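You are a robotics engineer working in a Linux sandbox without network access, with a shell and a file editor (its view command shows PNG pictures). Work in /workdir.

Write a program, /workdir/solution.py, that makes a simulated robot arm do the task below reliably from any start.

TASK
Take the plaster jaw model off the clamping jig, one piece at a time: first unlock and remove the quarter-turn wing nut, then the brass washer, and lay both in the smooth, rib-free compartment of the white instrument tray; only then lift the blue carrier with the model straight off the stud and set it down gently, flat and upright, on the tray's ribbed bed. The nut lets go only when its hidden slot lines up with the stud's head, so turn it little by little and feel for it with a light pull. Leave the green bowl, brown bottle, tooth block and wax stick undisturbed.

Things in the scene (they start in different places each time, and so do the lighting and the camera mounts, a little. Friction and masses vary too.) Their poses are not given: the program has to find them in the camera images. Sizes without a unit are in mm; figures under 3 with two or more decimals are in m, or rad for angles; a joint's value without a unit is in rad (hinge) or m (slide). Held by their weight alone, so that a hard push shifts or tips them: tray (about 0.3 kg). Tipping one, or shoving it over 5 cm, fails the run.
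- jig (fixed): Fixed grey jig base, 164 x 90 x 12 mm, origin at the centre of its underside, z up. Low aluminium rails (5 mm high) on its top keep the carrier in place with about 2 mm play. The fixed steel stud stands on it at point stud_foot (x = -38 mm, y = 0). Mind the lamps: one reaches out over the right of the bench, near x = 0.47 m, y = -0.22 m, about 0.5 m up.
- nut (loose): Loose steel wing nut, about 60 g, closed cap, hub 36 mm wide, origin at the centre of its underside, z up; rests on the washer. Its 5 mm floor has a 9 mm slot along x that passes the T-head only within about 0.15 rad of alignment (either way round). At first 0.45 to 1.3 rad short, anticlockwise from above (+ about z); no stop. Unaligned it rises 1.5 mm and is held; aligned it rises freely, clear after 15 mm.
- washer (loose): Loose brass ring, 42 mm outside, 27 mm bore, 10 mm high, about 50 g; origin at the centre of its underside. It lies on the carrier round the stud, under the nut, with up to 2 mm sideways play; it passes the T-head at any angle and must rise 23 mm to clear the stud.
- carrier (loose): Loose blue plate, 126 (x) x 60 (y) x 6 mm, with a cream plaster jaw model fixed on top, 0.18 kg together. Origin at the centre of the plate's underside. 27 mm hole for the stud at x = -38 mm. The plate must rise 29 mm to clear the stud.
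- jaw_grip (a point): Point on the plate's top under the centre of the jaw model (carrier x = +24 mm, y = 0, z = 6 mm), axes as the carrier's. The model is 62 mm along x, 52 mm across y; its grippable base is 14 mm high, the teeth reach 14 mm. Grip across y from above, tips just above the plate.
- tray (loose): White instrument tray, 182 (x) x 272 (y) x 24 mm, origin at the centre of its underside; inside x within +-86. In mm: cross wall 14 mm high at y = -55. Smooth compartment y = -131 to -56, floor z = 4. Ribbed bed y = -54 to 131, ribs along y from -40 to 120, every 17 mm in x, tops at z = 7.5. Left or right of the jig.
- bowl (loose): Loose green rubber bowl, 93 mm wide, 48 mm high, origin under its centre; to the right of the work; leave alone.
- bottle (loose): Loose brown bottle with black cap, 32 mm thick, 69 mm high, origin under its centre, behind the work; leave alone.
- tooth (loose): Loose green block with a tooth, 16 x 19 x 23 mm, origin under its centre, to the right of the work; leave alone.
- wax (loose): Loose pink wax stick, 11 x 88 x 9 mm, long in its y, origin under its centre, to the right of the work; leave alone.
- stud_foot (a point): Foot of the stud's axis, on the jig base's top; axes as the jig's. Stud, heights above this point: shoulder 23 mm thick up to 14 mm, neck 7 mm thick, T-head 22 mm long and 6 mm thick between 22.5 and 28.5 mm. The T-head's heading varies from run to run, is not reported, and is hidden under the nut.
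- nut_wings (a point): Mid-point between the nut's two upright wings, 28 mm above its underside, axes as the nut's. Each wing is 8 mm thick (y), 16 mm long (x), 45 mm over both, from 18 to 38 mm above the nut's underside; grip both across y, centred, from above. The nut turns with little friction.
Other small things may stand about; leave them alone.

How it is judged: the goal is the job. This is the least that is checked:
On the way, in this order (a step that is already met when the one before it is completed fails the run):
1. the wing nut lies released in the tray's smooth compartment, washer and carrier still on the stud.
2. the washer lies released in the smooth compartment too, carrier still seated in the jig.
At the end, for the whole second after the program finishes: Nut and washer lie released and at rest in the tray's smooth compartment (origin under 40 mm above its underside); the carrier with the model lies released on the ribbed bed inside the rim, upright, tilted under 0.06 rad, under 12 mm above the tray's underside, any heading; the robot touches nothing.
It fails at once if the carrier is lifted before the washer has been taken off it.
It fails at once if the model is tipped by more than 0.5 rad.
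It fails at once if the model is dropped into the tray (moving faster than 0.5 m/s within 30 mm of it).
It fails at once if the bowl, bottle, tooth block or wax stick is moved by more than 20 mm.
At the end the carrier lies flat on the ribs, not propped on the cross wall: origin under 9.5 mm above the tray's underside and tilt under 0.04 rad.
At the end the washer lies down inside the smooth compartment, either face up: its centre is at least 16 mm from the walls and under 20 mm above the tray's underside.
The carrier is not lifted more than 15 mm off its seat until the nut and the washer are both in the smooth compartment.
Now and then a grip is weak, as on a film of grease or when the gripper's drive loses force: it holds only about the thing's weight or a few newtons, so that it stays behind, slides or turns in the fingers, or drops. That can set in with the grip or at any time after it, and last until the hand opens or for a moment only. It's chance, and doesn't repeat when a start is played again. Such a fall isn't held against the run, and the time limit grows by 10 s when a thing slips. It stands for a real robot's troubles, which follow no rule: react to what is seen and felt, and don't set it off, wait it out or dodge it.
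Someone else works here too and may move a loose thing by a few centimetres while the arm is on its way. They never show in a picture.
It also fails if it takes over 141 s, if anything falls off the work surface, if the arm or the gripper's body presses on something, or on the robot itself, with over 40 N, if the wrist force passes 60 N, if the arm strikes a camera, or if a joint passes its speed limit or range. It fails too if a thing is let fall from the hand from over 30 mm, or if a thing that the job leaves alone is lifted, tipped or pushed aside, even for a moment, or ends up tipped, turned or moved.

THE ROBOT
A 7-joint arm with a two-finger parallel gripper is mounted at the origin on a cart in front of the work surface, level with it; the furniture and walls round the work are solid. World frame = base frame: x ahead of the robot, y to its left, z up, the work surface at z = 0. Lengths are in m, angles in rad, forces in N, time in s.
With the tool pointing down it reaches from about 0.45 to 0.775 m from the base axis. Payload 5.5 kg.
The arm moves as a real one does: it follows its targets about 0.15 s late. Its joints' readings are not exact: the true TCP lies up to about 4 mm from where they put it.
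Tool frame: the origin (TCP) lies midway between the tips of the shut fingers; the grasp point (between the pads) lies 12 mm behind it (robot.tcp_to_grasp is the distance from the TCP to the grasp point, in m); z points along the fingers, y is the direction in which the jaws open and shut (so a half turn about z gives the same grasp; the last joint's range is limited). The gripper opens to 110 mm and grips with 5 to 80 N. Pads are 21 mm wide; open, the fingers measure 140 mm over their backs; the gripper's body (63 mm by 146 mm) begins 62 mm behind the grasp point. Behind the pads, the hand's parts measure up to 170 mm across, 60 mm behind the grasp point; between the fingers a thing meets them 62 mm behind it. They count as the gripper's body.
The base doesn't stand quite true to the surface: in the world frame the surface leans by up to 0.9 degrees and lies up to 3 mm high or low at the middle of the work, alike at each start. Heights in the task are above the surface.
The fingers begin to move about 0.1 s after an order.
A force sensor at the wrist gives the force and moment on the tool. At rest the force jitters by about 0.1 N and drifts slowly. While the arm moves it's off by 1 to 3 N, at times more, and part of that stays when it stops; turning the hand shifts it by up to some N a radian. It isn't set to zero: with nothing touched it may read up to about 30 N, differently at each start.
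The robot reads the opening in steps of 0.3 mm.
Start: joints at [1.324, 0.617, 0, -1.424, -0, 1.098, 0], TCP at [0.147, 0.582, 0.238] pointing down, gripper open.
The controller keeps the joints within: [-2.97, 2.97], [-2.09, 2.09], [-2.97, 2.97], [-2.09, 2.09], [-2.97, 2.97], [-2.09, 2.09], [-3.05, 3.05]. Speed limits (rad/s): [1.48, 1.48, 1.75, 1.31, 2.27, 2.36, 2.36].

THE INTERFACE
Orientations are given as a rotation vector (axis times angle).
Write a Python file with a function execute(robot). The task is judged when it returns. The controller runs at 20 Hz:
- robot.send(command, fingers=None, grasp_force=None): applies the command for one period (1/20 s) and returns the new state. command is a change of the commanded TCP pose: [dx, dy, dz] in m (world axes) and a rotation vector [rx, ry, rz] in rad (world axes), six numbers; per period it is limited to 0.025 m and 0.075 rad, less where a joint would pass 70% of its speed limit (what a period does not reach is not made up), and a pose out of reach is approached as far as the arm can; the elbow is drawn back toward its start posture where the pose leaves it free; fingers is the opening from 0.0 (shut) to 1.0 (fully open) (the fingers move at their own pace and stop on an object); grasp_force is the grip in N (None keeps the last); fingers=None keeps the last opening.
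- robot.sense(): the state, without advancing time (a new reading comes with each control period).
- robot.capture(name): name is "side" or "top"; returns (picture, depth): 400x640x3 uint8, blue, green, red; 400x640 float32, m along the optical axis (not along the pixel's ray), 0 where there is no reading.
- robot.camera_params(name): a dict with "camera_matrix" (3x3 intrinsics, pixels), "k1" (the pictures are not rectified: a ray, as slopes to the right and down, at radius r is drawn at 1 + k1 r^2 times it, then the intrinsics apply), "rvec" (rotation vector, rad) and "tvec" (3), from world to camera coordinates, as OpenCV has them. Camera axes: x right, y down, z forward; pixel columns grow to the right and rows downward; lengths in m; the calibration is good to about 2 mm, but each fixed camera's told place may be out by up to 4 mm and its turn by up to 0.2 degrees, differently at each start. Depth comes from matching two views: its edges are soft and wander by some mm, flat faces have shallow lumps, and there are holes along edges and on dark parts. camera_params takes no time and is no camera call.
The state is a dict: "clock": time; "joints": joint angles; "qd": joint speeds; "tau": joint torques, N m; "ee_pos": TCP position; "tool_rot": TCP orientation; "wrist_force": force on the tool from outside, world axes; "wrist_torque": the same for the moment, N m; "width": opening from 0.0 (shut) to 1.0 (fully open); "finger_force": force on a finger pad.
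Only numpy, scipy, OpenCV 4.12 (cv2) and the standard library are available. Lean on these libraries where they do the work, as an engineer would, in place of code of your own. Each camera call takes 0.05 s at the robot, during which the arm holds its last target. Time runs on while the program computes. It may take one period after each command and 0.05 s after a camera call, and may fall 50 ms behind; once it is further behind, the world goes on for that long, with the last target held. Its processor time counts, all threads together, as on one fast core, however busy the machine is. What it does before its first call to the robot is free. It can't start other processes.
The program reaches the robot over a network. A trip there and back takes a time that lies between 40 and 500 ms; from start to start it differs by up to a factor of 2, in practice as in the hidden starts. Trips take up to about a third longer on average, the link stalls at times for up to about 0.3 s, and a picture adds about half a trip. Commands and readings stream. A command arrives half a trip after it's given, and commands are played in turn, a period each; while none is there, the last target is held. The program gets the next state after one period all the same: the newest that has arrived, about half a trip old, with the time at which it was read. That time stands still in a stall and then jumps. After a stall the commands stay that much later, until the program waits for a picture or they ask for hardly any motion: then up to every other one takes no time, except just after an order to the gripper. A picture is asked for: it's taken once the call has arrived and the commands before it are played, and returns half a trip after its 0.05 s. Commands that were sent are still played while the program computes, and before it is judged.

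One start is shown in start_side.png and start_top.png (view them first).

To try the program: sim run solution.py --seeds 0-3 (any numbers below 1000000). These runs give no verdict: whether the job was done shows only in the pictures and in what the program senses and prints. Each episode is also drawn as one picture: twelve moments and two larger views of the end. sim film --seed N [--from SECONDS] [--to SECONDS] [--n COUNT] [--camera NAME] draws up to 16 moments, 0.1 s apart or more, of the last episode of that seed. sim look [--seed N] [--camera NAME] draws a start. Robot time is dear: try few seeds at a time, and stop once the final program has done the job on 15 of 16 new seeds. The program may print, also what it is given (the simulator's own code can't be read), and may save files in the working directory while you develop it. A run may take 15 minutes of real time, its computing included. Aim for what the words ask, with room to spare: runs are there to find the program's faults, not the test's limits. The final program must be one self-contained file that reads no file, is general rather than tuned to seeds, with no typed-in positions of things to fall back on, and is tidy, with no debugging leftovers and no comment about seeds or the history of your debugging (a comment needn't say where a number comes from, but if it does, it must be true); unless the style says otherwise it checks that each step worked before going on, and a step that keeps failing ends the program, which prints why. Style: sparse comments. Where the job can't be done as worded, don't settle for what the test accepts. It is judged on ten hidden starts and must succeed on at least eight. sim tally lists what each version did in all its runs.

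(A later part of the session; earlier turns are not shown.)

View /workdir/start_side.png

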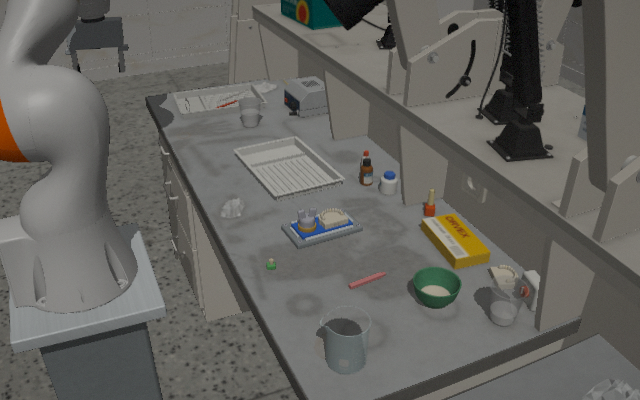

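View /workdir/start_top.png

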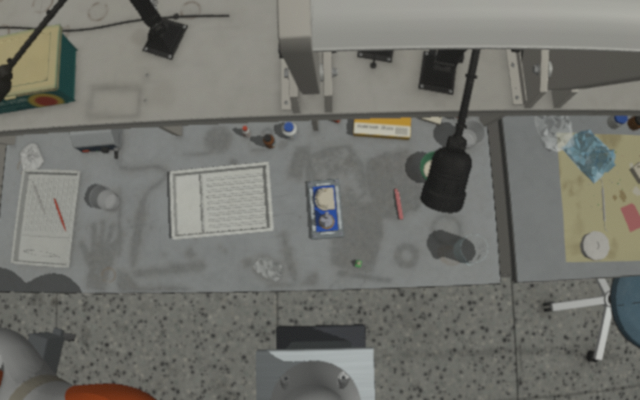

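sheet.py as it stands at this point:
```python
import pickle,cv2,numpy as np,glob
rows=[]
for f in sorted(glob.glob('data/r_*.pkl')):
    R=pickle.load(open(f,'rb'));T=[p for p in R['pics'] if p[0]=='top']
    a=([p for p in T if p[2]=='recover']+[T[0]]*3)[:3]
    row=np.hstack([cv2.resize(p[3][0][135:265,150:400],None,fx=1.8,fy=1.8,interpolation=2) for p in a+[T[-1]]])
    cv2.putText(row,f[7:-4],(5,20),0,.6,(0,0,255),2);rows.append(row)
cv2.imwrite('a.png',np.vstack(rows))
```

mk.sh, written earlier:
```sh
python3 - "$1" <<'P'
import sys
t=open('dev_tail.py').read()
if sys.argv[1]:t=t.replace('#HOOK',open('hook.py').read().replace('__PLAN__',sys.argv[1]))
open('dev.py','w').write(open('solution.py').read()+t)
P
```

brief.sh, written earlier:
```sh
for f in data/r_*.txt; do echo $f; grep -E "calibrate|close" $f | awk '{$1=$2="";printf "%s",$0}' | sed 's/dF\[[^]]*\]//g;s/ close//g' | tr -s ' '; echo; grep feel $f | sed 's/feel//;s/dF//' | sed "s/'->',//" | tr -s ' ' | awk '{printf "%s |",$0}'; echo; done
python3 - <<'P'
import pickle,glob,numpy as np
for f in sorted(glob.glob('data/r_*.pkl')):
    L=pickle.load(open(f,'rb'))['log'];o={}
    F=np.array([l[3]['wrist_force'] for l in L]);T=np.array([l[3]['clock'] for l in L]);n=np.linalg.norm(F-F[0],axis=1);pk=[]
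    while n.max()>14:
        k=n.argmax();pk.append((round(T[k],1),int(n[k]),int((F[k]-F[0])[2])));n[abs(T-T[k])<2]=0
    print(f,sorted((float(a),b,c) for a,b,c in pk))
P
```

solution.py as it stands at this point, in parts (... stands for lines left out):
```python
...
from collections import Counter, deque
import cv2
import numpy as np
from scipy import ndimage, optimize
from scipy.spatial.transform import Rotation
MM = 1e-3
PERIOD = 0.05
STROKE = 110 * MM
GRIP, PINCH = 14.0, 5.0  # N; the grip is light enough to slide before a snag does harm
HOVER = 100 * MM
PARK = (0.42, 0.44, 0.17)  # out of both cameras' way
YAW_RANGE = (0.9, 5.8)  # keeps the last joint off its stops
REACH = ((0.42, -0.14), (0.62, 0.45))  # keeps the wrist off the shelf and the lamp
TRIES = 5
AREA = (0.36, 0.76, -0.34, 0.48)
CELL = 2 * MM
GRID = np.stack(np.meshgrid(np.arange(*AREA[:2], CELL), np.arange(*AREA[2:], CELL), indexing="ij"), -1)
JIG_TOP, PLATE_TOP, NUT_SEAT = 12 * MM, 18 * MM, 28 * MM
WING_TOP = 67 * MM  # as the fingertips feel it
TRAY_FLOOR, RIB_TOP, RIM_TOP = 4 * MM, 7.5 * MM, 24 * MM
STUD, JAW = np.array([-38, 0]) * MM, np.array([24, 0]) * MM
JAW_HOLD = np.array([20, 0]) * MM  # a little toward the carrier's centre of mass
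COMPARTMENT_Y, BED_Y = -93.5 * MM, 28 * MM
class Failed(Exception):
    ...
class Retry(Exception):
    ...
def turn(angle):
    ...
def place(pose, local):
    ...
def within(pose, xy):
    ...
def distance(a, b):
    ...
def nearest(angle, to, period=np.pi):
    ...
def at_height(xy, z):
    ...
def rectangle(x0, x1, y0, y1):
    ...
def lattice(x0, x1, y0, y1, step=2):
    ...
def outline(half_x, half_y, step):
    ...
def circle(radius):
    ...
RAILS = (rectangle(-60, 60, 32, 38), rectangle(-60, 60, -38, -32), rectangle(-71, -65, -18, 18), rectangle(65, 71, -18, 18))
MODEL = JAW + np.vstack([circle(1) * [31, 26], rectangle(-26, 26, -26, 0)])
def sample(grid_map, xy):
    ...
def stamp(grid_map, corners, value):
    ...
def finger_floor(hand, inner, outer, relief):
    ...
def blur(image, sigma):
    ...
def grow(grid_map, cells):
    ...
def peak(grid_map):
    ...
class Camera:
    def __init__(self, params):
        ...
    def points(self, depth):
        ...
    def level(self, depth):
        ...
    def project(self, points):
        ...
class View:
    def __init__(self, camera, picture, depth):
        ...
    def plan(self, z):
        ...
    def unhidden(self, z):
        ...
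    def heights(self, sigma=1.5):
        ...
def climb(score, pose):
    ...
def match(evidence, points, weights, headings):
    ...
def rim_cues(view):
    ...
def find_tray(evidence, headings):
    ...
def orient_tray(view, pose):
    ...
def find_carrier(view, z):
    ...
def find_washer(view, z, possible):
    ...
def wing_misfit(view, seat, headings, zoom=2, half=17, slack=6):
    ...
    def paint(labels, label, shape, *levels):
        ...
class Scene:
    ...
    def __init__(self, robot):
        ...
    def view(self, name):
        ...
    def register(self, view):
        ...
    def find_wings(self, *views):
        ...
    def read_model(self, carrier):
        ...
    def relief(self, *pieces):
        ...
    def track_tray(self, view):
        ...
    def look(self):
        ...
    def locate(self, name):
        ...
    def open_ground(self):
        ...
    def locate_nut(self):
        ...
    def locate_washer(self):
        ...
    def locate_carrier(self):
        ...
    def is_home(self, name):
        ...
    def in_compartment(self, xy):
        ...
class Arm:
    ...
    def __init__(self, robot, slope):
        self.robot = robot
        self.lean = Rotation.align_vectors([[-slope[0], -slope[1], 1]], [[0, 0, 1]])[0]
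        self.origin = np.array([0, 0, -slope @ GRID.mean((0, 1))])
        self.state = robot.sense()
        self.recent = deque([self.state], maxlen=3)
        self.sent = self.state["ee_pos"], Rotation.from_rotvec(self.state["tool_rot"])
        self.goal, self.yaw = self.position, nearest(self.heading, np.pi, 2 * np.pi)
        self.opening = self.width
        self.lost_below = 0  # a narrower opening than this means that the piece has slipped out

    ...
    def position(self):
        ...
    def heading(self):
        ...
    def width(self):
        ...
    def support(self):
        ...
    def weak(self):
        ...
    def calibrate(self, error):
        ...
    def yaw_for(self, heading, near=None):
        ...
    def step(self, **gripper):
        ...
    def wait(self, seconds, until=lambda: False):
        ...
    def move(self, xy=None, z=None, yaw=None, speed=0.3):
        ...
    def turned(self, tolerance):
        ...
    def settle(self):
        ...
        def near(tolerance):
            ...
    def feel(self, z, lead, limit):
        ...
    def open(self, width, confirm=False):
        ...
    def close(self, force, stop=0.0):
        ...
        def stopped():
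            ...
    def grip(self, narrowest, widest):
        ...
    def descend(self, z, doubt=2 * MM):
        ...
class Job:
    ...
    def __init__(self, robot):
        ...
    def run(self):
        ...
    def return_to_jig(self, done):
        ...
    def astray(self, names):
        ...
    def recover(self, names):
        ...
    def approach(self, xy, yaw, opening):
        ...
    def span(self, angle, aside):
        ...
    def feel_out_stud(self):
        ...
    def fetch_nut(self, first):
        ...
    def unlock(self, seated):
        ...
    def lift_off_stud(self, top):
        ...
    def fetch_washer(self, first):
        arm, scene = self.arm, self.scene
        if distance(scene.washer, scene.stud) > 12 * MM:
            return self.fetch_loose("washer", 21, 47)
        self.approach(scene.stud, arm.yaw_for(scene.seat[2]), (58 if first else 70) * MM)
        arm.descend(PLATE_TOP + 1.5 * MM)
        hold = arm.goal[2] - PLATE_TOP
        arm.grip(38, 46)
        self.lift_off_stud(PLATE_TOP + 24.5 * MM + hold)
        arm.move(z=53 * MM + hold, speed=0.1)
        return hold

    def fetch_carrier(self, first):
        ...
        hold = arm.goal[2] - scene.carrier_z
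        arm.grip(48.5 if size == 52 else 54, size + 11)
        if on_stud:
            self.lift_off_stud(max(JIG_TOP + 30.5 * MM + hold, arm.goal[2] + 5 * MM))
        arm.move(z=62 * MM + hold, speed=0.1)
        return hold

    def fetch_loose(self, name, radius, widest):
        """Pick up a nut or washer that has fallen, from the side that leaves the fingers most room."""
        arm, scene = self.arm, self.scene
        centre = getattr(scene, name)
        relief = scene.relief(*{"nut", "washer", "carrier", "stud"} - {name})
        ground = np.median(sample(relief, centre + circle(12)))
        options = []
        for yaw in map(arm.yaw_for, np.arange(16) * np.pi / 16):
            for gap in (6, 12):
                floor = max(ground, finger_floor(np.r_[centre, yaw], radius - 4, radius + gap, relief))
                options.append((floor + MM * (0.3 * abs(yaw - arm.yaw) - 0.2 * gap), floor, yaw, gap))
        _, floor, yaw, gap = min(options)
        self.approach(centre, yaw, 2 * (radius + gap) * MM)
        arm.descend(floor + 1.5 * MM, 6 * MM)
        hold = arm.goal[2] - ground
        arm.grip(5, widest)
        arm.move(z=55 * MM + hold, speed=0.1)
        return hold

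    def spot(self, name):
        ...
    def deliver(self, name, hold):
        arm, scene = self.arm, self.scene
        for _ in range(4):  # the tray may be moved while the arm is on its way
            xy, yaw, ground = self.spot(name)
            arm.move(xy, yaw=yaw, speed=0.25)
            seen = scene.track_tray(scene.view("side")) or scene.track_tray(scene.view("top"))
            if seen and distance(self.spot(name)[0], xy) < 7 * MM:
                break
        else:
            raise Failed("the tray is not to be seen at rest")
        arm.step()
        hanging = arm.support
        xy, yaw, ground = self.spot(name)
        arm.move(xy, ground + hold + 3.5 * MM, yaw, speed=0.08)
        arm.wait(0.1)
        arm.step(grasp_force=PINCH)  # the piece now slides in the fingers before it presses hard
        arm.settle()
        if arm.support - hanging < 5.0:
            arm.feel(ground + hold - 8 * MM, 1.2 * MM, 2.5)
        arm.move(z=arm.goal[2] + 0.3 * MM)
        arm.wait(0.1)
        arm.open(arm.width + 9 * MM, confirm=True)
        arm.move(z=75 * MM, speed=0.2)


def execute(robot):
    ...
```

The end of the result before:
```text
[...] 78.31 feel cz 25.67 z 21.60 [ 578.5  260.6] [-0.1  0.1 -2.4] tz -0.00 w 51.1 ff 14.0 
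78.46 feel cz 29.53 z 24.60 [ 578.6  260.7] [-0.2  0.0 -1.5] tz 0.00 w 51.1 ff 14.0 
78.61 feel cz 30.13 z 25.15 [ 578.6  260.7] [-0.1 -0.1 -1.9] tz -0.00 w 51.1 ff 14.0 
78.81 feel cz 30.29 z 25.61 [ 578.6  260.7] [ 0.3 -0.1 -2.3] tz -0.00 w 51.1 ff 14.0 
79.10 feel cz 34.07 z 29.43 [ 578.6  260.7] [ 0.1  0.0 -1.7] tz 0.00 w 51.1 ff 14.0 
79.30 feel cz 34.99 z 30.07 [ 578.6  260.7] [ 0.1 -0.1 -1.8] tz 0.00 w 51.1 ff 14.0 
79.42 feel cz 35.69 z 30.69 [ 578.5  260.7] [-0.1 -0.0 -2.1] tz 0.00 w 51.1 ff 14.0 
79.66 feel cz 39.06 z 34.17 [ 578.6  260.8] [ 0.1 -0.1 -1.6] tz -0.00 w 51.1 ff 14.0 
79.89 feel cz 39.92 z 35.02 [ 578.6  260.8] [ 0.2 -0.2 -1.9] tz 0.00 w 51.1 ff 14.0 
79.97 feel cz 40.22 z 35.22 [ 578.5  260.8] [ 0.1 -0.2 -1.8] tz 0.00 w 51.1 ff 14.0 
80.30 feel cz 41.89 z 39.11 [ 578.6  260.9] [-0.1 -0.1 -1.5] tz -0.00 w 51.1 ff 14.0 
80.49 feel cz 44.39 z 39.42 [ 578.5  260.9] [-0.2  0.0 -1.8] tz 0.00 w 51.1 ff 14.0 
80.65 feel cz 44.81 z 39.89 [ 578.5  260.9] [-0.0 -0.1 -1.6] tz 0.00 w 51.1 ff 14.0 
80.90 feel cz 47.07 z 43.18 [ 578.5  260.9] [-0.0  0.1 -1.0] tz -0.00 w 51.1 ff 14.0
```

```bash
cd /workdir; sed -i 's/arm.grip(38, 46)/arm.grip(37, 46)/' solution.py; mv data/r_* old2/; sh mk.sh "{'58704':{'carrier':.32},'20693':{'carrier':.3},'43409':{'washer':.3,'carrier':.42},'26452':{'nut':.005,'washer':.02},'33561':{'nut':.97,'carrier':.06},'23950':{'nut':.3,'washer':.9}}"; sim run dev.py --seeds 10,12,13,15,16,17 | grep -v drawn; python3 sheet.py; sh brief.sh | tail -6
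```

View /workdir/a.png

```text
seed 10: ran (114.9 s, 2.46 s of it while the program computed)
  peaks (forces smoothed over 0.04 s; joint_speed as a share of its limit): {'wrist_N': 18.26, 'joint_speed': 0.53}
  printed:
    key 43409
    inject at [541.3  82.5  54.5]
    58 s, washer: it slipped out of the fingers
    inject at [582.7  66.5  69.2]
    91 s, carrier: it slipped out of the fingers
    Done: nut, washer and carrier lie in the tray.
seed 12: ran (113.02 s, 3.08 s of it while the program computed)
  peaks (forces smoothed over 0.04 s; joint_speed as a share of its limit): {'wrist_N': 21.95, 'joint_speed': 0.46}
  printed:
    key 58704
    73 s, carrier: it slipped out of the fingers
    inject at [562.9 145.2  69.2]
    87 s, carrier: it slipped out of the fingers
    108 s, carrier: the nut is not in sight
    Done: nut, washer and carrier lie in the tray.
seed 13: ran (93.82 s, 2.44 s of it while the program computed)
  peaks (forces smoothed over 0.04 s; joint_speed as a share of its limit): {'wrist_N': 20.54, 'joint_speed': 0.49}; upsets: ['tray was moved 32 mm at 33.6 s']
  printed:
    key 20693
    inject at [559.  156.5  69.2]
    72 s, carrier: it slipped out of the fingers
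    Done: nut, washer and carrier lie in the tray.
seed 15: ran (144.9 s, 3.62 s of it while the program computed)
  peaks (forces smoothed over 0.04 s; joint_speed as a share of its limit): {'wrist_N': 20.44, 'joint_speed': 0.59}
  printed:
    key 26452
    inject at [518.9 -15.2  81. ]
    38 s, nut: it slipped out of the fingers
    inject at [520.4  -8.1  54.5]
    78 s, washer: it slipped out of the fingers
    115 s, carrier: it slipped out of the fingers
    Done: nut, washer and carrier lie in the tray.
seed 16: ran (96.7 s, 2.33 s of it while the program computed)
  peaks (forces smoothed over 0.04 s; joint_speed as a share of its limit): {'wrist_N': 17.37, 'joint_speed': 0.54}; upsets: ['tray was moved 20 mm at 13.6 s']
  printed:
    key 33561
    inject at [492.   48.4  81. ]
    40 s, nut: it slipped out of the fingers
    inject at [574.6 215.4  69.2]
    73 s, carrier: it slipped out of the fingers
    Done: nut, washer and carrier lie in the tray.
seed 17: ran (97.27 s, 2.17 s of it while the program computed)
  peaks (forces smoothed over 0.04 s; joint_speed as a share of its limit): {'wrist_N': 21.97, 'joint_speed': 0.59}
  printed:
    key 23950
    inject at [509.5  78.4  81. ]
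    35 s, nut: it slipped out of the fingers
    inject at [551.3 311.9  54.5]
    70 s, washer: it slipped out of the fingers
    Done: nut, washer and carrier lie in the tray.
6 run
data/r_20693.pkl [(11.2, 20, 20)]
data/r_23950.pkl [(12.2, 22, 21)]
data/r_26452.pkl [(14.4, 20, 20)]
data/r_33561.pkl [(10.5, 18, 17), (17.6, 15, -4)]
data/r_43409.pkl [(12.0, 18, 18), (25.9, 14, -14)]
data/r_58704.pkl [(11.3, 22, 22)]
```

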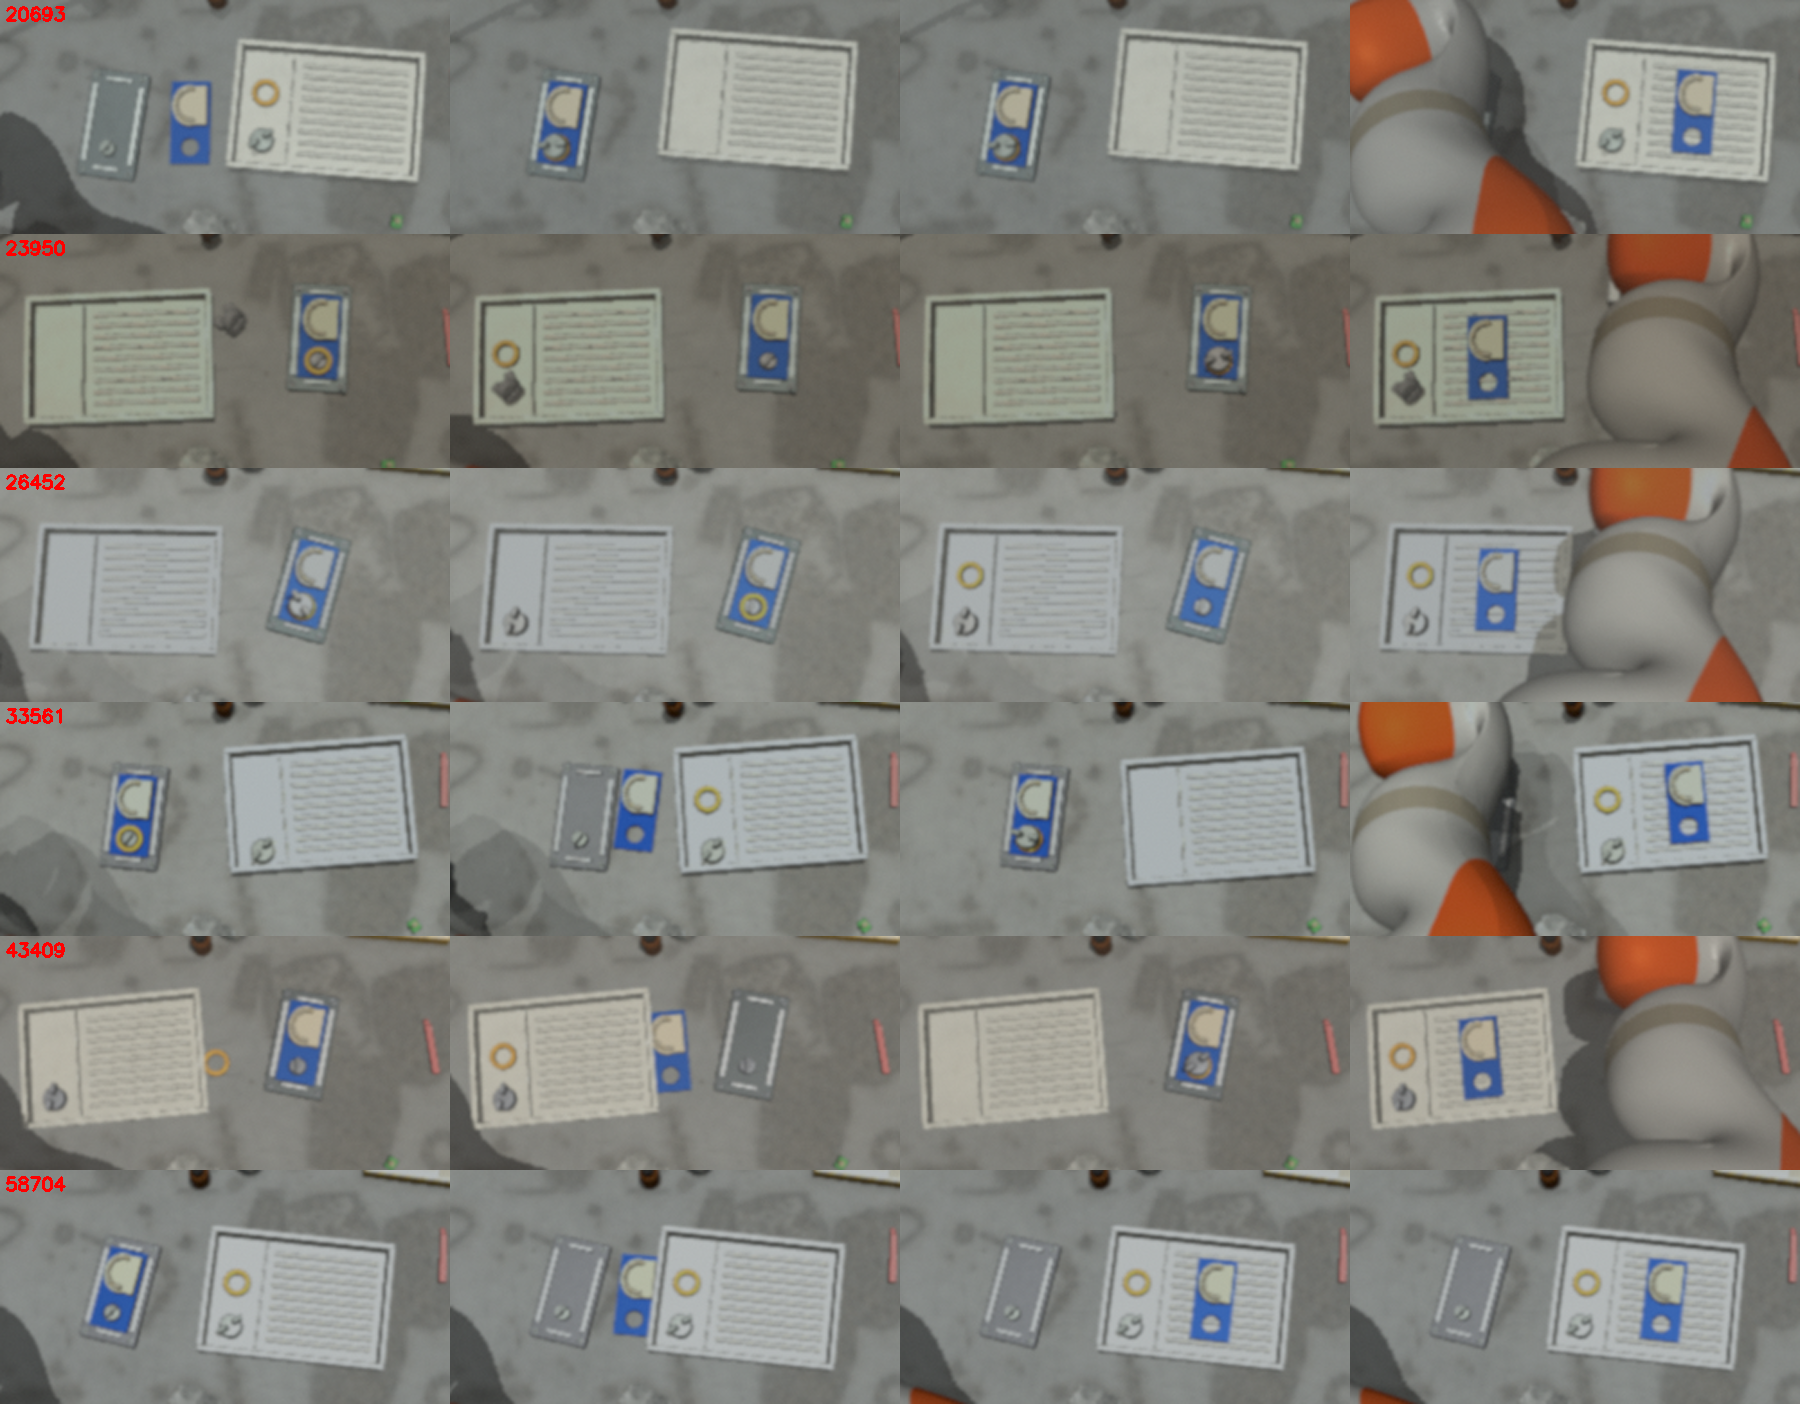

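```bash
cd /workdir; python3 - <<'E'
s=open('solution.py').read()
def rep(a,b):
    global s
    assert s.count(a)==1,a
    s=s.replace(a,b)
rep('''        hanging = arm.support
''','''        hanging, arm.opening = arm.support, arm.width + 9 * MM  # there is no room to open wider in the tray
''')
rep('''1.2 * MM, 2.5)
''','''1.2 * MM, 2.5 if name == "carrier" else 1.8)
''')
rep("arm.open(arm.width + 9 * MM, confirm=True)","arm.open(arm.opening, confirm=True)")
rep('''        self.opening = self.width
''','''        self.opening = self.width  # to which the fingers return when they let go
''')
rep("def fetch_loose(self, name, radius, widest):\n        \"\"\"Pick up a nut or washer that has fallen, from the side that leaves the fingers most room.\"\"\"","def fetch_loose(self, name, radius, widest):\n        \"\"\"Pick up a fallen nut or washer (sizes in mm) from the sides that leave the fingers most room.\"\"\"")
open('solution.py','w').write(s)
E
sed -n '1,45p;270,800p' solution.py; python3 -m pyflakes solution.py 2>&1 | head
```

```text
"""Unclamp the jaw model: wing nut and washer into the tray's smooth compartment, then the carrier onto the ribs.

The cameras give rough poses, touch gives the last millimetres. Positions are in bench coordinates,
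whose z is the height above the work surface; a pose is (x, y, heading).
"""
from collections import Counter, deque

import cv2
import numpy as np
from scipy import ndimage, optimize
from scipy.spatial.transform import Rotation

MM = 1e-3
PERIOD = 0.05
STROKE = 110 * MM
GRIP, PINCH = 14.0, 5.0  # N; the grip is light enough to slide before a snag does harm
HOVER = 100 * MM
PARK = (0.42, 0.44, 0.17)  # out of both cameras' way
YAW_RANGE = (0.9, 5.8)  # keeps the last joint off its stops
REACH = ((0.42, -0.14), (0.62, 0.45))  # keeps the wrist off the shelf and the lamp
TRIES = 5

AREA = (0.36, 0.76, -0.34, 0.48)
CELL = 2 * MM
GRID = np.stack(np.meshgrid(np.arange(*AREA[:2], CELL), np.arange(*AREA[2:], CELL), indexing="ij"), -1)

JIG_TOP, PLATE_TOP, NUT_SEAT = 12 * MM, 18 * MM, 28 * MM
WING_TOP = 67 * MM  # as the fingertips feel it
TRAY_FLOOR, RIB_TOP, RIM_TOP = 4 * MM, 7.5 * MM, 24 * MM
STUD, JAW = np.array([-38, 0]) * MM, np.array([24, 0]) * MM
JAW_HOLD = np.array([20, 0]) * MM  # a little toward the carrier's centre of mass
COMPARTMENT_Y, BED_Y = -93.5 * MM, 28 * MM


class Failed(Exception):
    """The job can't go on."""


class Retry(Exception):
    """This try went wrong: look again."""


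# ---------------------------------------------------------------- geometry

def turn(angle):
    paint(base, 6, stud + circle(18), 28, 46)
    paint(base, 7, stud + circle(18), 46)
    squares = cv2.matchTemplate((patch ** 2).sum(2), np.ones(base.shape, np.float32), cv2.TM_CCORR)
    channels, misfit = cv2.split(patch), []
    for heading in headings:
        labels = base.copy()
        wings = [place(np.r_[stud, heading + a], rectangle(6.5, 22.5, -4, 4)) for a in (0, np.pi)]
        for wing in sorted(wings, key=lambda w: -distance(w.mean(0), camera.origin[:2])):
            paint(labels, 8, wing, 46, 65)
            paint(labels, 9, wing, 65)
        masks = [np.float32(labels == label) for label in np.unique(labels)]
        explained = sum(cv2.matchTemplate(c, m, cv2.TM_CCORR) ** 2 / m.sum() for m in masks for c in channels)
        misfit.append((squares - explained).min())
    return np.log(misfit)


class Scene:
    """Where things were last seen."""

    def __init__(self, robot):
        self.robot = robot
        self.cameras = {name: Camera(robot.camera_params(name)) for name in ("top", "side")}
        shots = {name: robot.capture(name) for name in self.cameras}
        for name, camera in self.cameras.items():
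            camera.level(shots[name][1])
        top, side = (View(self.cameras[name], *shots[name]) for name in ("top", "side"))
        self.seat = find_carrier(top, PLATE_TOP)
        tray = find_tray(np.average(rim_cues(top), 0, (1, 2)), np.arange(-np.pi / 2, np.pi / 2, 0.04))
        if self.seat is None or tray is None:
            raise Failed("the carrier and the tray are not both in sight")
        self.tray = orient_tray(top, tray)
        self.register(side)
        self.top = top
        self.stud = place(self.seat, STUD)
        self.nut, self.washer, self.carrier = self.stud, self.stud, self.seat
        self.carrier_z, self.carrier_flat = JIG_TOP, True
        self.model_reading = self.read_model(self.seat)
        self.wings = self.find_wings(top, side)
        self.clutter = np.zeros(GRID.shape[:2], np.float32)
        heights = np.nan_to_num(top.heights(2))
        self.clutter = np.float32(heights * ((heights > 9 * MM) & (grow(self.relief(), 8) == 0)))

    def view(self, name):
        return View(self.cameras[name], *self.robot.capture(name))

    def register(self, view):
        """Shift a camera's depth and picture so that each shows the tray where the top camera does."""
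        for cue, shift in zip(rim_cues(view), (view.camera.depth_shift, view.camera.picture_shift)):
            seen = find_tray(cue, self.tray[2:])
            if seen is not None and distance(seen[:2], self.tray[:2]) < 30 * MM:
                shift += self.tray[:2] - seen[:2]

    def find_wings(self, *views):
        headings = np.arange(32) * np.pi / 32
        return headings[sum(wing_misfit(view, self.seat, headings) for view in views).argmin()]

    def read_model(self, carrier):
        return np.median(sample(np.nan_to_num(self.top.heights()), place(carrier, JAW + lattice(-16, 16, -14, 14))))

    def relief(self, *pieces):
        """Height map of the clutter, the tray, the jig and the named pieces."""
        heights = self.clutter.copy()
        stamp(heights, place(self.tray, rectangle(-96, 96, -141, 141)), RIM_TOP)
        stamp(heights, place(self.tray, rectangle(-85, 85, -130, 130)), 14 * MM)
        stamp(heights, place(self.tray, rectangle(-85, 85, -130, -58)), TRAY_FLOOR)
        stamp(heights, place(self.tray, rectangle(-85, 85, -52, 130)), RIB_TOP)
        stamp(heights, place(self.seat, rectangle(-82, 82, -45, 45)), JIG_TOP)
        for rail in RAILS:
            stamp(heights, place(self.seat, rail), 17 * MM)
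        if "carrier" in pieces:
            stamp(heights, place(self.carrier, rectangle(-63, 63, -30, 30)), self.carrier_z + 6 * MM)
            stamp(heights, place(self.carrier, MODEL), self.carrier_z + 27 * MM)
        for name, radius, height in (("washer", 21, 10 * MM), ("nut", 23, 38 * MM)):
            if name in pieces:
                centre = getattr(self, name)
                stamp(heights, centre + circle(radius), sample(heights, [centre])[0] + height)
        if "stud" in pieces:
            stamp(heights, self.stud + circle(12), 41 * MM)
        return heights

    def track_tray(self, view):
        """Update the tray's pose; what lay in it is taken to have moved with it."""
        evidence = np.average(rim_cues(view), 0, (1, 2) if view is self.top else (2, 1))
        tray = find_tray(evidence, self.tray[2] + np.arange(-0.48, 0.5, 0.04))
        if tray is None:
            return False
        unmoved = distance(tray[:2], self.tray[:2]) < 7 * MM and abs(tray[2] - self.tray[2]) < 0.06
        if unmoved and view is not self.top:  # the last view from above is the more exact
            return True
        for name in ("nut", "washer"):
            local = within(self.tray, getattr(self, name))
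            if (abs(local) < [86 * MM, 131 * MM]).all():
                setattr(self, name, place(tray, local))
        self.tray = tray
        return True

    def look(self):
        self.top = self.view("top")
        if not self.track_tray(self.top):
            raise Retry("the tray is not in sight")

    def locate(self, name):
        """Find a piece in the last look."""
        found = getattr(self, "locate_" + name)()
        if found is None:
            raise Retry(f"the {name} is not in sight")
        setattr(self, name, found)

    def open_ground(self):
        near_reach = ((GRID > np.subtract(REACH[0], 40 * MM)) & (GRID < np.add(REACH[1], 40 * MM))).all(2)
        return near_reach & self.top.unhidden(20 * MM) & (grow(self.clutter, 4) == 0)

    def locate_nut(self):
        b, g, r = cv2.split(blur(self.top.plan(25 * MM), 2))
        grey = np.ptp([b, g, r], axis=0) < 0.3 * g
        excess = np.nan_to_num(self.top.heights()) - grow(self.relief("carrier", "washer"), 1)
        excess = np.clip(excess, 0, 25 * MM) * (grey & self.open_ground())
        centre, score = peak(blur(excess, 5))
        if score < 8 * MM:
            return None
        for _ in range(3):
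            weights = np.clip(excess - 4 * MM, 0, 10 * MM) * (distance(GRID, centre) < 28 * MM)
            centre = np.tensordot(weights, GRID, 2) / weights.sum()
        return centre

    def locate_washer(self):
        possible = self.open_ground()
        rough = find_washer(self.top, 16 * MM, possible)
        if rough is None:
            return None
        ground = np.median(sample(self.relief("carrier"), rough + circle(12)))
        return find_washer(self.top, ground + 8 * MM, possible)

    def locate_carrier(self):
        rough = find_carrier(self.top, PLATE_TOP)
        if rough is None:
            return None
        seen = JIG_TOP + self.read_model(rough) - self.model_reading
        under = sample(self.relief("nut", "washer", "stud"), place(rough, lattice(-56, 56, -24, 24)))
        self.carrier_flat = seen < np.median(under) + 6 * MM
        self.carrier_z = np.median(under) if self.carrier_flat else seen
        return find_carrier(self.top, self.carrier_z + 6 * MM)

    def is_home(self, name):
        if name == "carrier":
            x, y = within(self.tray, place(self.carrier, rectangle(-63, 63, -30, 30))).T / MM
            return abs(x).max() < 84 and y.min() > -50 and y.max() < 128 and self.carrier_flat
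        if name == "washer":
            return self.in_compartment(self.washer) and distance(self.washer, self.nut) > 33 * MM
        leaves_room = abs(within(self.tray, self.nut)[0]) > 28 * MM or self.in_compartment(self.washer)
        return self.in_compartment(self.nut) and leaves_room

    def in_compartment(self, xy):
        return (abs(within(self.tray, xy) - [0, COMPARTMENT_Y]) < [69 * MM, 20 * MM]).all()


# ---------------------------------------------------------------- motion

class Arm:
    """Drives the hand, pointing straight at the surface, by fingertip position and yaw."""

    def __init__(self, robot, slope):
        self.robot = robot
        self.lean = Rotation.align_vectors([[-slope[0], -slope[1], 1]], [[0, 0, 1]])[0]
        self.origin = np.array([0, 0, -slope @ GRID.mean((0, 1))])
        self.state = robot.sense()
        self.recent = deque([self.state], maxlen=3)
        self.sent = self.state["ee_pos"], Rotation.from_rotvec(self.state["tool_rot"])
        self.goal, self.yaw = self.position, nearest(self.heading, np.pi, 2 * np.pi)
        self.opening = self.width  # to which the fingers return when they let go
        self.lost_below = 0  # a narrower opening than this means that the piece has slipped out

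    @property
    def position(self):
        return self.lean.apply(self.state["ee_pos"] - self.origin, inverse=True)

    @property
    def heading(self):
        x, y, _ = Rotation.from_rotvec(self.state["tool_rot"]).apply([1, 0, 0])
        return np.arctan2(y, x)

    @property
    def width(self):
        return max(self.state["width"], 0) * STROKE

    @property
    def support(self):
        """The upward force on the hand; only its changes mean anything."""
        return self.state["wrist_force"][2]

    @property
    def weak(self):
        return max(state["finger_force"] for state in self.recent) < 0.7 * GRIP

    def calibrate(self, error):
        """Shift the coordinates after a thing was felt this far from where it was expected."""
        self.origin = self.origin + self.lean.apply(error)
        self.goal = self.goal - error

    def yaw_for(self, heading, near=None):
        yaw = nearest(heading, self.yaw if near is None else near)
        return yaw + np.pi * (yaw < YAW_RANGE[0]) - np.pi * (yaw > YAW_RANGE[1])

    def step(self, **gripper):
        position = self.lean.apply(self.goal) + self.origin
        rotation = self.lean * Rotation.from_euler("xz", [np.pi, self.yaw])
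        command = np.r_[position - self.sent[0], (rotation * self.sent[1].inv()).as_rotvec()]
        self.sent = position, rotation
        self.state = self.robot.send(command, **gripper)
        if self.state["clock"] > self.recent[-1]["clock"]:
            self.recent.append(self.state)
        if self.width < self.lost_below:
            self.lost_below = 0
            raise Retry("it slipped out of the fingers")

    def wait(self, seconds, until=lambda: False):
        for _ in range(round(seconds / PERIOD)):
            self.step()
            if until():
                return True
        return False

    def move(self, xy=None, z=None, yaw=None, speed=0.3):
        start, start_yaw = self.goal, self.yaw
        way = np.r_[start[:2] if xy is None else xy, start[2] if z is None else z] - start
        spin = 0 if yaw is None else yaw - start_yaw
        length = np.linalg.norm(way)
        duration = max(1.5 * length / speed, np.sqrt(6 * length / 0.9), 1.5 * abs(spin) / 1.05, np.sqrt(abs(spin)))
        for u in np.linspace(0, 1, int(duration / PERIOD) + 2)[1:]:
            u = u * u * (3 - 2 * u)
            self.goal, self.yaw = start + u * way, start_yaw + u * spin
            self.step()

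    def turned(self, tolerance):
        return abs(nearest(self.heading - self.yaw, 0)) < tolerance

    def settle(self):
        """Wait until the readings show the arm at its goal, and make up for any motion the controller cut."""
        def near(tolerance):
            return distance(self.position, self.goal) < tolerance and self.turned(0.01)

        for _ in range(2):
            if self.wait(1.2, lambda: near(0.3 * MM)) or self.wait(1, lambda: near(1.5 * MM)):
                return
            goal, yaw = self.goal, self.yaw
            self.sent = self.state["ee_pos"], Rotation.from_rotvec(self.state["tool_rot"])
            self.goal, self.yaw = self.position, nearest(self.heading, yaw, 2 * np.pi)
            self.move(goal[:2], goal[2], yaw, speed=0.05)
        raise Failed("the arm does not reach its goal")

    def feel(self, z, lead, limit):
        """Move toward height z; give the height at which a force of `limit` opposed that, or None.

        The arm is stiff and its readings are late, so the target never leads the reading by more than `lead`.
        """
        sign, rest = np.sign(z - self.position[2]), self.support
        for _ in range(400):
            here = self.position[2]
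            if sign * (rest - self.support) > limit:
                self.goal = np.r_[self.goal[:2], here - sign * 0.1 * MM]
                self.step()
                return here
            if sign * (z - here) < lead / 5:
                return None
            advance = min(sign * (z - self.goal[2]), sign * (here - self.goal[2]) + lead, lead / 3)
            self.goal = self.goal + [0, 0, sign * max(advance, 0)]
            self.step()
        raise Retry("the arm is stuck")

    def open(self, width, confirm=False):
        self.lost_below, self.opening = 0, width
        self.step(fingers=min(width / STROKE, 1.0))
        if not confirm:
            self.wait(0.25)
        elif not self.wait(2.5, lambda: abs(self.width - width) < 2 * MM):
            raise Retry("the fingers did not open")

    def close(self, force, stop=0.0):
        """Close the fingers, at most to the opening `stop`, and give the opening they reach."""
        def stopped():
            steady = np.ptp([state["width"] for state in self.recent]) * STROKE < 0.5 * MM
            return steady and self.width < self.opening - 2 * MM

        self.step(fingers=stop / STROKE, grasp_force=force)
        self.wait(1.2, lambda: self.width > self.opening - 2 * MM)
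        self.wait(2.5, stopped)
        return self.width

    def grip(self, narrowest, widest):
        """Grip a piece between these widths in mm; should it slip, the fingers don't snap shut and jam on it."""
        width = self.close(GRIP, (narrowest - 2) * MM)
        if self.weak and width > narrowest * MM:
            self.open(self.opening)
            width = self.close(GRIP, (narrowest - 2) * MM)
        if not narrowest * MM < width < widest * MM:
            raise Retry(f"the fingers closed to {width / MM:.0f} mm")
        self.lost_below = narrowest * MM

    def descend(self, z, doubt=2 * MM):
        """Bring the open fingers down to height z, or to just above what stops them."""
        self.move(z=z + doubt, speed=0.15)
        self.settle()
        touched = self.feel(z, 1.2 * MM, 4.0)
        if touched is not None:
            self.move(z=touched + 1.5 * MM)
            self.settle()


# ---------------------------------------------------------------- the job

class Job:
    """Each fetch ends with the piece held clear, and gives the fingertips' height above its underside."""

    def __init__(self, robot):
        self.scene = Scene(robot)
        self.arm = Arm(robot, np.mean([camera.plane[:2] for camera in self.scene.cameras.values()], 0))
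        self.trials = []  # yaws at which the nut is still to be pulled
        self.carrier_in_hand = None  # its pose relative to the hand's

    def run(self):
        fetch = {"nut": self.fetch_nut, "washer": self.fetch_washer, "carrier": self.fetch_carrier}
        self.arm.move(PARK[:2], PARK[2], speed=0.4)
        begun, tries = [], Counter()
        for name in fetch:
            begun.append(name)
            while name:
                tries[name] += 1
                if tries[name] > TRIES:
                    raise Failed(f"the {name} was not put away in {TRIES} tries")
                try:
                    self.deliver(name, fetch[name](tries[name] == 1))
                    self.return_to_jig(name)
                    if self.astray(begun):
                        raise Retry("not everything lies where it belongs")
                    break
                except Retry as trouble:
                    print(f"{self.arm.state['clock']:.0f} s, {name}: {trouble}")
                    name = self.recover(begun)

    def return_to_jig(self, done):
        seat = self.scene.seat
        self.arm.move(place(seat, STUD if done == "nut" else JAW_HOLD), HOVER, self.arm.yaw_for(seat[2]), speed=0.35)

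    def astray(self, names):
        """Look, and give a piece that isn't in its place; the later ones first, as they may hide the others."""
        self.scene.look()
        for name in reversed(names):
            self.scene.locate(name)
            if not self.scene.is_home(name):
                return name
        return None

    def recover(self, names):
        """Let go, stand back and look; give a piece that is still to be put away."""
        arm = self.arm
        arm.open(arm.opening)
        arm.move(z=max(arm.goal[2], HOVER), speed=0.2)
        arm.move(PARK[:2], PARK[2], speed=0.4)
        for _ in range(3):
            try:
                return self.astray(names)
            except Retry as trouble:
                reason = trouble
        raise Failed(reason)

    def approach(self, xy, yaw, opening):
        if (xy < REACH[0]).any() or (xy > REACH[1]).any():
            raise Failed("a piece lies where the arm can't safely reach")
        self.arm.open(opening)
        self.arm.move(xy, HOVER, yaw, speed=0.4)

    def span(self, angle, aside):
        """How far the stud lies from where it is expected, along the line at this angle to the jig's x axis.

        One finger pushes the washer lightly against the stud, from each side in turn, so that its play cancels.
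        """
        arm, stud, heading = self.arm, self.scene.stud, self.scene.seat[2] + angle
        (line, normal), edges = turn(heading).T, []
        for side in (1, -1):
            for offset in (10 * MM, 18 * MM):
                arm.move(stud + side * offset * line + aside * normal, yaw=arm.yaw_for(heading + np.pi / 2))
                arm.wait(0.1)
                width = arm.close(PINCH, 30 * MM)
                edge = (arm.position[:2] - stud) @ line - side * width / 2
                if width < 38 * MM:
                    raise Retry("the fingers missed the washer")
                arm.open(arm.opening)
                if width > 43 * MM:
                    break
            edges.append(edge)
        return np.mean(edges)

    def feel_out_stud(self):
        """Correct the arm's coordinates by touch: height on the wings, then y and x on the washer."""
        arm, stud, heading = self.arm, self.scene.stud, self.scene.seat[2]
        self.approach(stud, arm.yaw_for(heading, np.pi), 0)
        arm.move(z=WING_TOP + 9 * MM)
        arm.settle()
        top = arm.feel(WING_TOP - 10 * MM, 1.1 * MM, 3.0)
        if top is None:
            raise Retry("the wings were not felt")
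        arm.calibrate(np.array([0, 0, top + 0.2 * MM - WING_TOP]))
        arm.move(z=WING_TOP + 3 * MM)
        arm.wait(0.1)
        arm.open(92 * MM)
        arm.move(z=PLATE_TOP + 4 * MM, speed=0.15)
        x_axis, y_axis = at_height(turn(heading).T, 0)
        arm.calibrate(self.span(np.pi / 2, 0) * y_axis)
        slant = 0.87  # as near to x as the model's rounded side lets a finger come
        arm.calibrate(self.span(slant, 4 * MM) / np.cos(slant) * x_axis)
        arm.move(stud)
        arm.wait(0.1)
        if not 39 * MM < arm.close(PINCH, 30 * MM) < 45.5 * MM:  # this also centres the washer again
            raise Retry("the washer is not where it was felt")
        arm.open(66 * MM)
        arm.move(z=NUT_SEAT + 24 * MM)

    def fetch_nut(self, first):
        arm, scene = self.arm, self.scene
        if distance(scene.nut, scene.stud) > 12 * MM:
            return self.fetch_loose("nut", 23, 56)
        wings = scene.wings if first else scene.find_wings(scene.top, scene.view("side"))
        if self.trials:
            self.approach(scene.stud, arm.yaw_for(wings, self.trials[0]), 66 * MM)
        else:
            self.feel_out_stud()
            start = nearest(scene.wings, np.pi - 0.5)
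            self.trials = list(start + np.r_[np.arange(0.3, 1.65, 0.13), np.arange(1.535, -0.1, -0.13)])
            arm.move(yaw=arm.yaw_for(wings, start))
        hold = 21 * MM
        arm.move(z=NUT_SEAT + hold, speed=0.15)
        arm.wait(0.15)
        arm.grip(3, 48)
        if arm.width < 12 * MM:
            self.unlock(NUT_SEAT + hold)
        else:  # held by the hub: it has come to rest on top of the stud
            if arm.feel(NUT_SEAT + hold + 10 * MM, 1.2 * MM, 4.0) is not None:
                raise Retry("the wings lie askew in the fingers")
            hold -= 12 * MM
        arm.move(z=60 * MM + hold, speed=0.1)
        return hold

    def unlock(self, seated):
        """Turn the nut step by step, with a light pull after each, and draw it off when it gives."""
        arm, regrips = self.arm, 0
        taut, lead = seated + 1.7 * MM, 0.7 * MM  # the first pull finds the end of the nut's free rise
        while self.trials:
            arm.move(z=taut - 1.4 * MM)
            arm.move(yaw=self.trials[0])
            arm.wait(0.1)
            arm.move(z=taut)
            arm.wait(1.5, lambda: arm.turned(0.03))
            caught = arm.feel(taut, 1 * MM, 3.0) or arm.feel(taut + 2.7 * MM, lead, 3.5)
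            held, lead = caught is not None, 1.1 * MM
            if held:
                taut = max(taut, caught + 0.3 * MM)
            if not held and not arm.weak:
                onward = (self.trials[min(1, len(self.trials) - 1)] - arm.yaw) / 4  # toward the slot's middle
                arm.move(yaw=arm.yaw + onward)
                if arm.feel(seated + 17.5 * MM, 5 * MM, 7.0) is None:
                    return
                arm.settle()
                arm.feel(seated + 0.6 * MM, 1.5 * MM, 12.0)
                arm.settle()
                taut = arm.goal[2] + 1.4 * MM
            if arm.weak or taut > seated + 6.5 * MM:  # the fingers are creeping up the wings
                arm.move(z=taut - 1.4 * MM)
                arm.open(30 * MM)
                arm.move(z=seated)
                arm.wait(0.15)
                arm.grip(3, 12)
                taut, lead = seated + 1.7 * MM, 0.7 * MM
                regrips += 1
                if regrips > TRIES:
                    raise Failed("the fingers keep losing the nut")
                if not held:
                    continue
            self.trials.pop(0)
        raise Failed("the nut's slot was not found")

    def lift_off_stud(self, top):
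        """Lift straight up; if the piece catches on the stud's head, ease it sideways."""
        arm = self.arm
        centre, bottom = arm.goal[:2], arm.goal[2]
        for shift in ((0, 0), (1.5, 0), (-1.5, 0), (0, 1.5), (0, -1.5)):
            if any(shift):
                arm.move(centre + turn(self.scene.seat[2]) @ shift * MM)
                arm.settle()
            caught = arm.feel(top, 5 * MM, 8.0)
            if caught is None:
                return
            arm.move(z=max(caught - 3 * MM, bottom))
        arm.move(centre)
        arm.settle()
        arm.feel(bottom, 2 * MM, 5.0)
        raise Retry("it catches on the stud")

    def fetch_washer(self, first):
        arm, scene = self.arm, self.scene
        if distance(scene.washer, scene.stud) > 12 * MM:
            return self.fetch_loose("washer", 21, 47)
        self.approach(scene.stud, arm.yaw_for(scene.seat[2]), (58 if first else 70) * MM)
        arm.descend(PLATE_TOP + 1.5 * MM)
        hold = arm.goal[2] - PLATE_TOP
        arm.grip(37, 46)
        self.lift_off_stud(PLATE_TOP + 24.5 * MM + hold)
        arm.move(z=53 * MM + hold, speed=0.1)
        return hold

    def fetch_carrier(self, first):
        arm, scene = self.arm, self.scene
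        carrier, plate = scene.carrier, scene.carrier_z + 6 * MM
        on_stud = distance(place(carrier, STUD), scene.stud) < 10 * MM
        hand, size = np.r_[place(carrier, JAW_HOLD), arm.yaw_for(carrier[2])], 52
        relief = scene.relief("nut", "washer", "stud")
        floor = finger_floor(hand, 26, 36, relief)
        if floor > plate + 4 * MM and not on_stud:  # it has fallen beside something: try the model's length
            lengthwise = np.r_[place(carrier, JAW), arm.yaw_for(carrier[2] + np.pi / 2)]
            if finger_floor(lengthwise, 31, 41, relief) < floor:
                hand, size, floor = lengthwise, 62, finger_floor(lengthwise, 31, 41, relief)
        self.carrier_in_hand = np.r_[within(hand, carrier[:2]), carrier[2] - hand[2]]
        self.approach(hand[:2], hand[2], (size + 20) * MM)
        arm.descend(max(plate, floor) + 1.2 * MM, (2 if first else 4 if scene.carrier_flat else 9) * MM)
        hold = arm.goal[2] - scene.carrier_z
        arm.grip(48.5 if size == 52 else 54, size + 11)
        if on_stud:
            self.lift_off_stud(max(JIG_TOP + 30.5 * MM + hold, arm.goal[2] + 5 * MM))
        arm.move(z=62 * MM + hold, speed=0.1)
        return hold

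    def fetch_loose(self, name, radius, widest):
```

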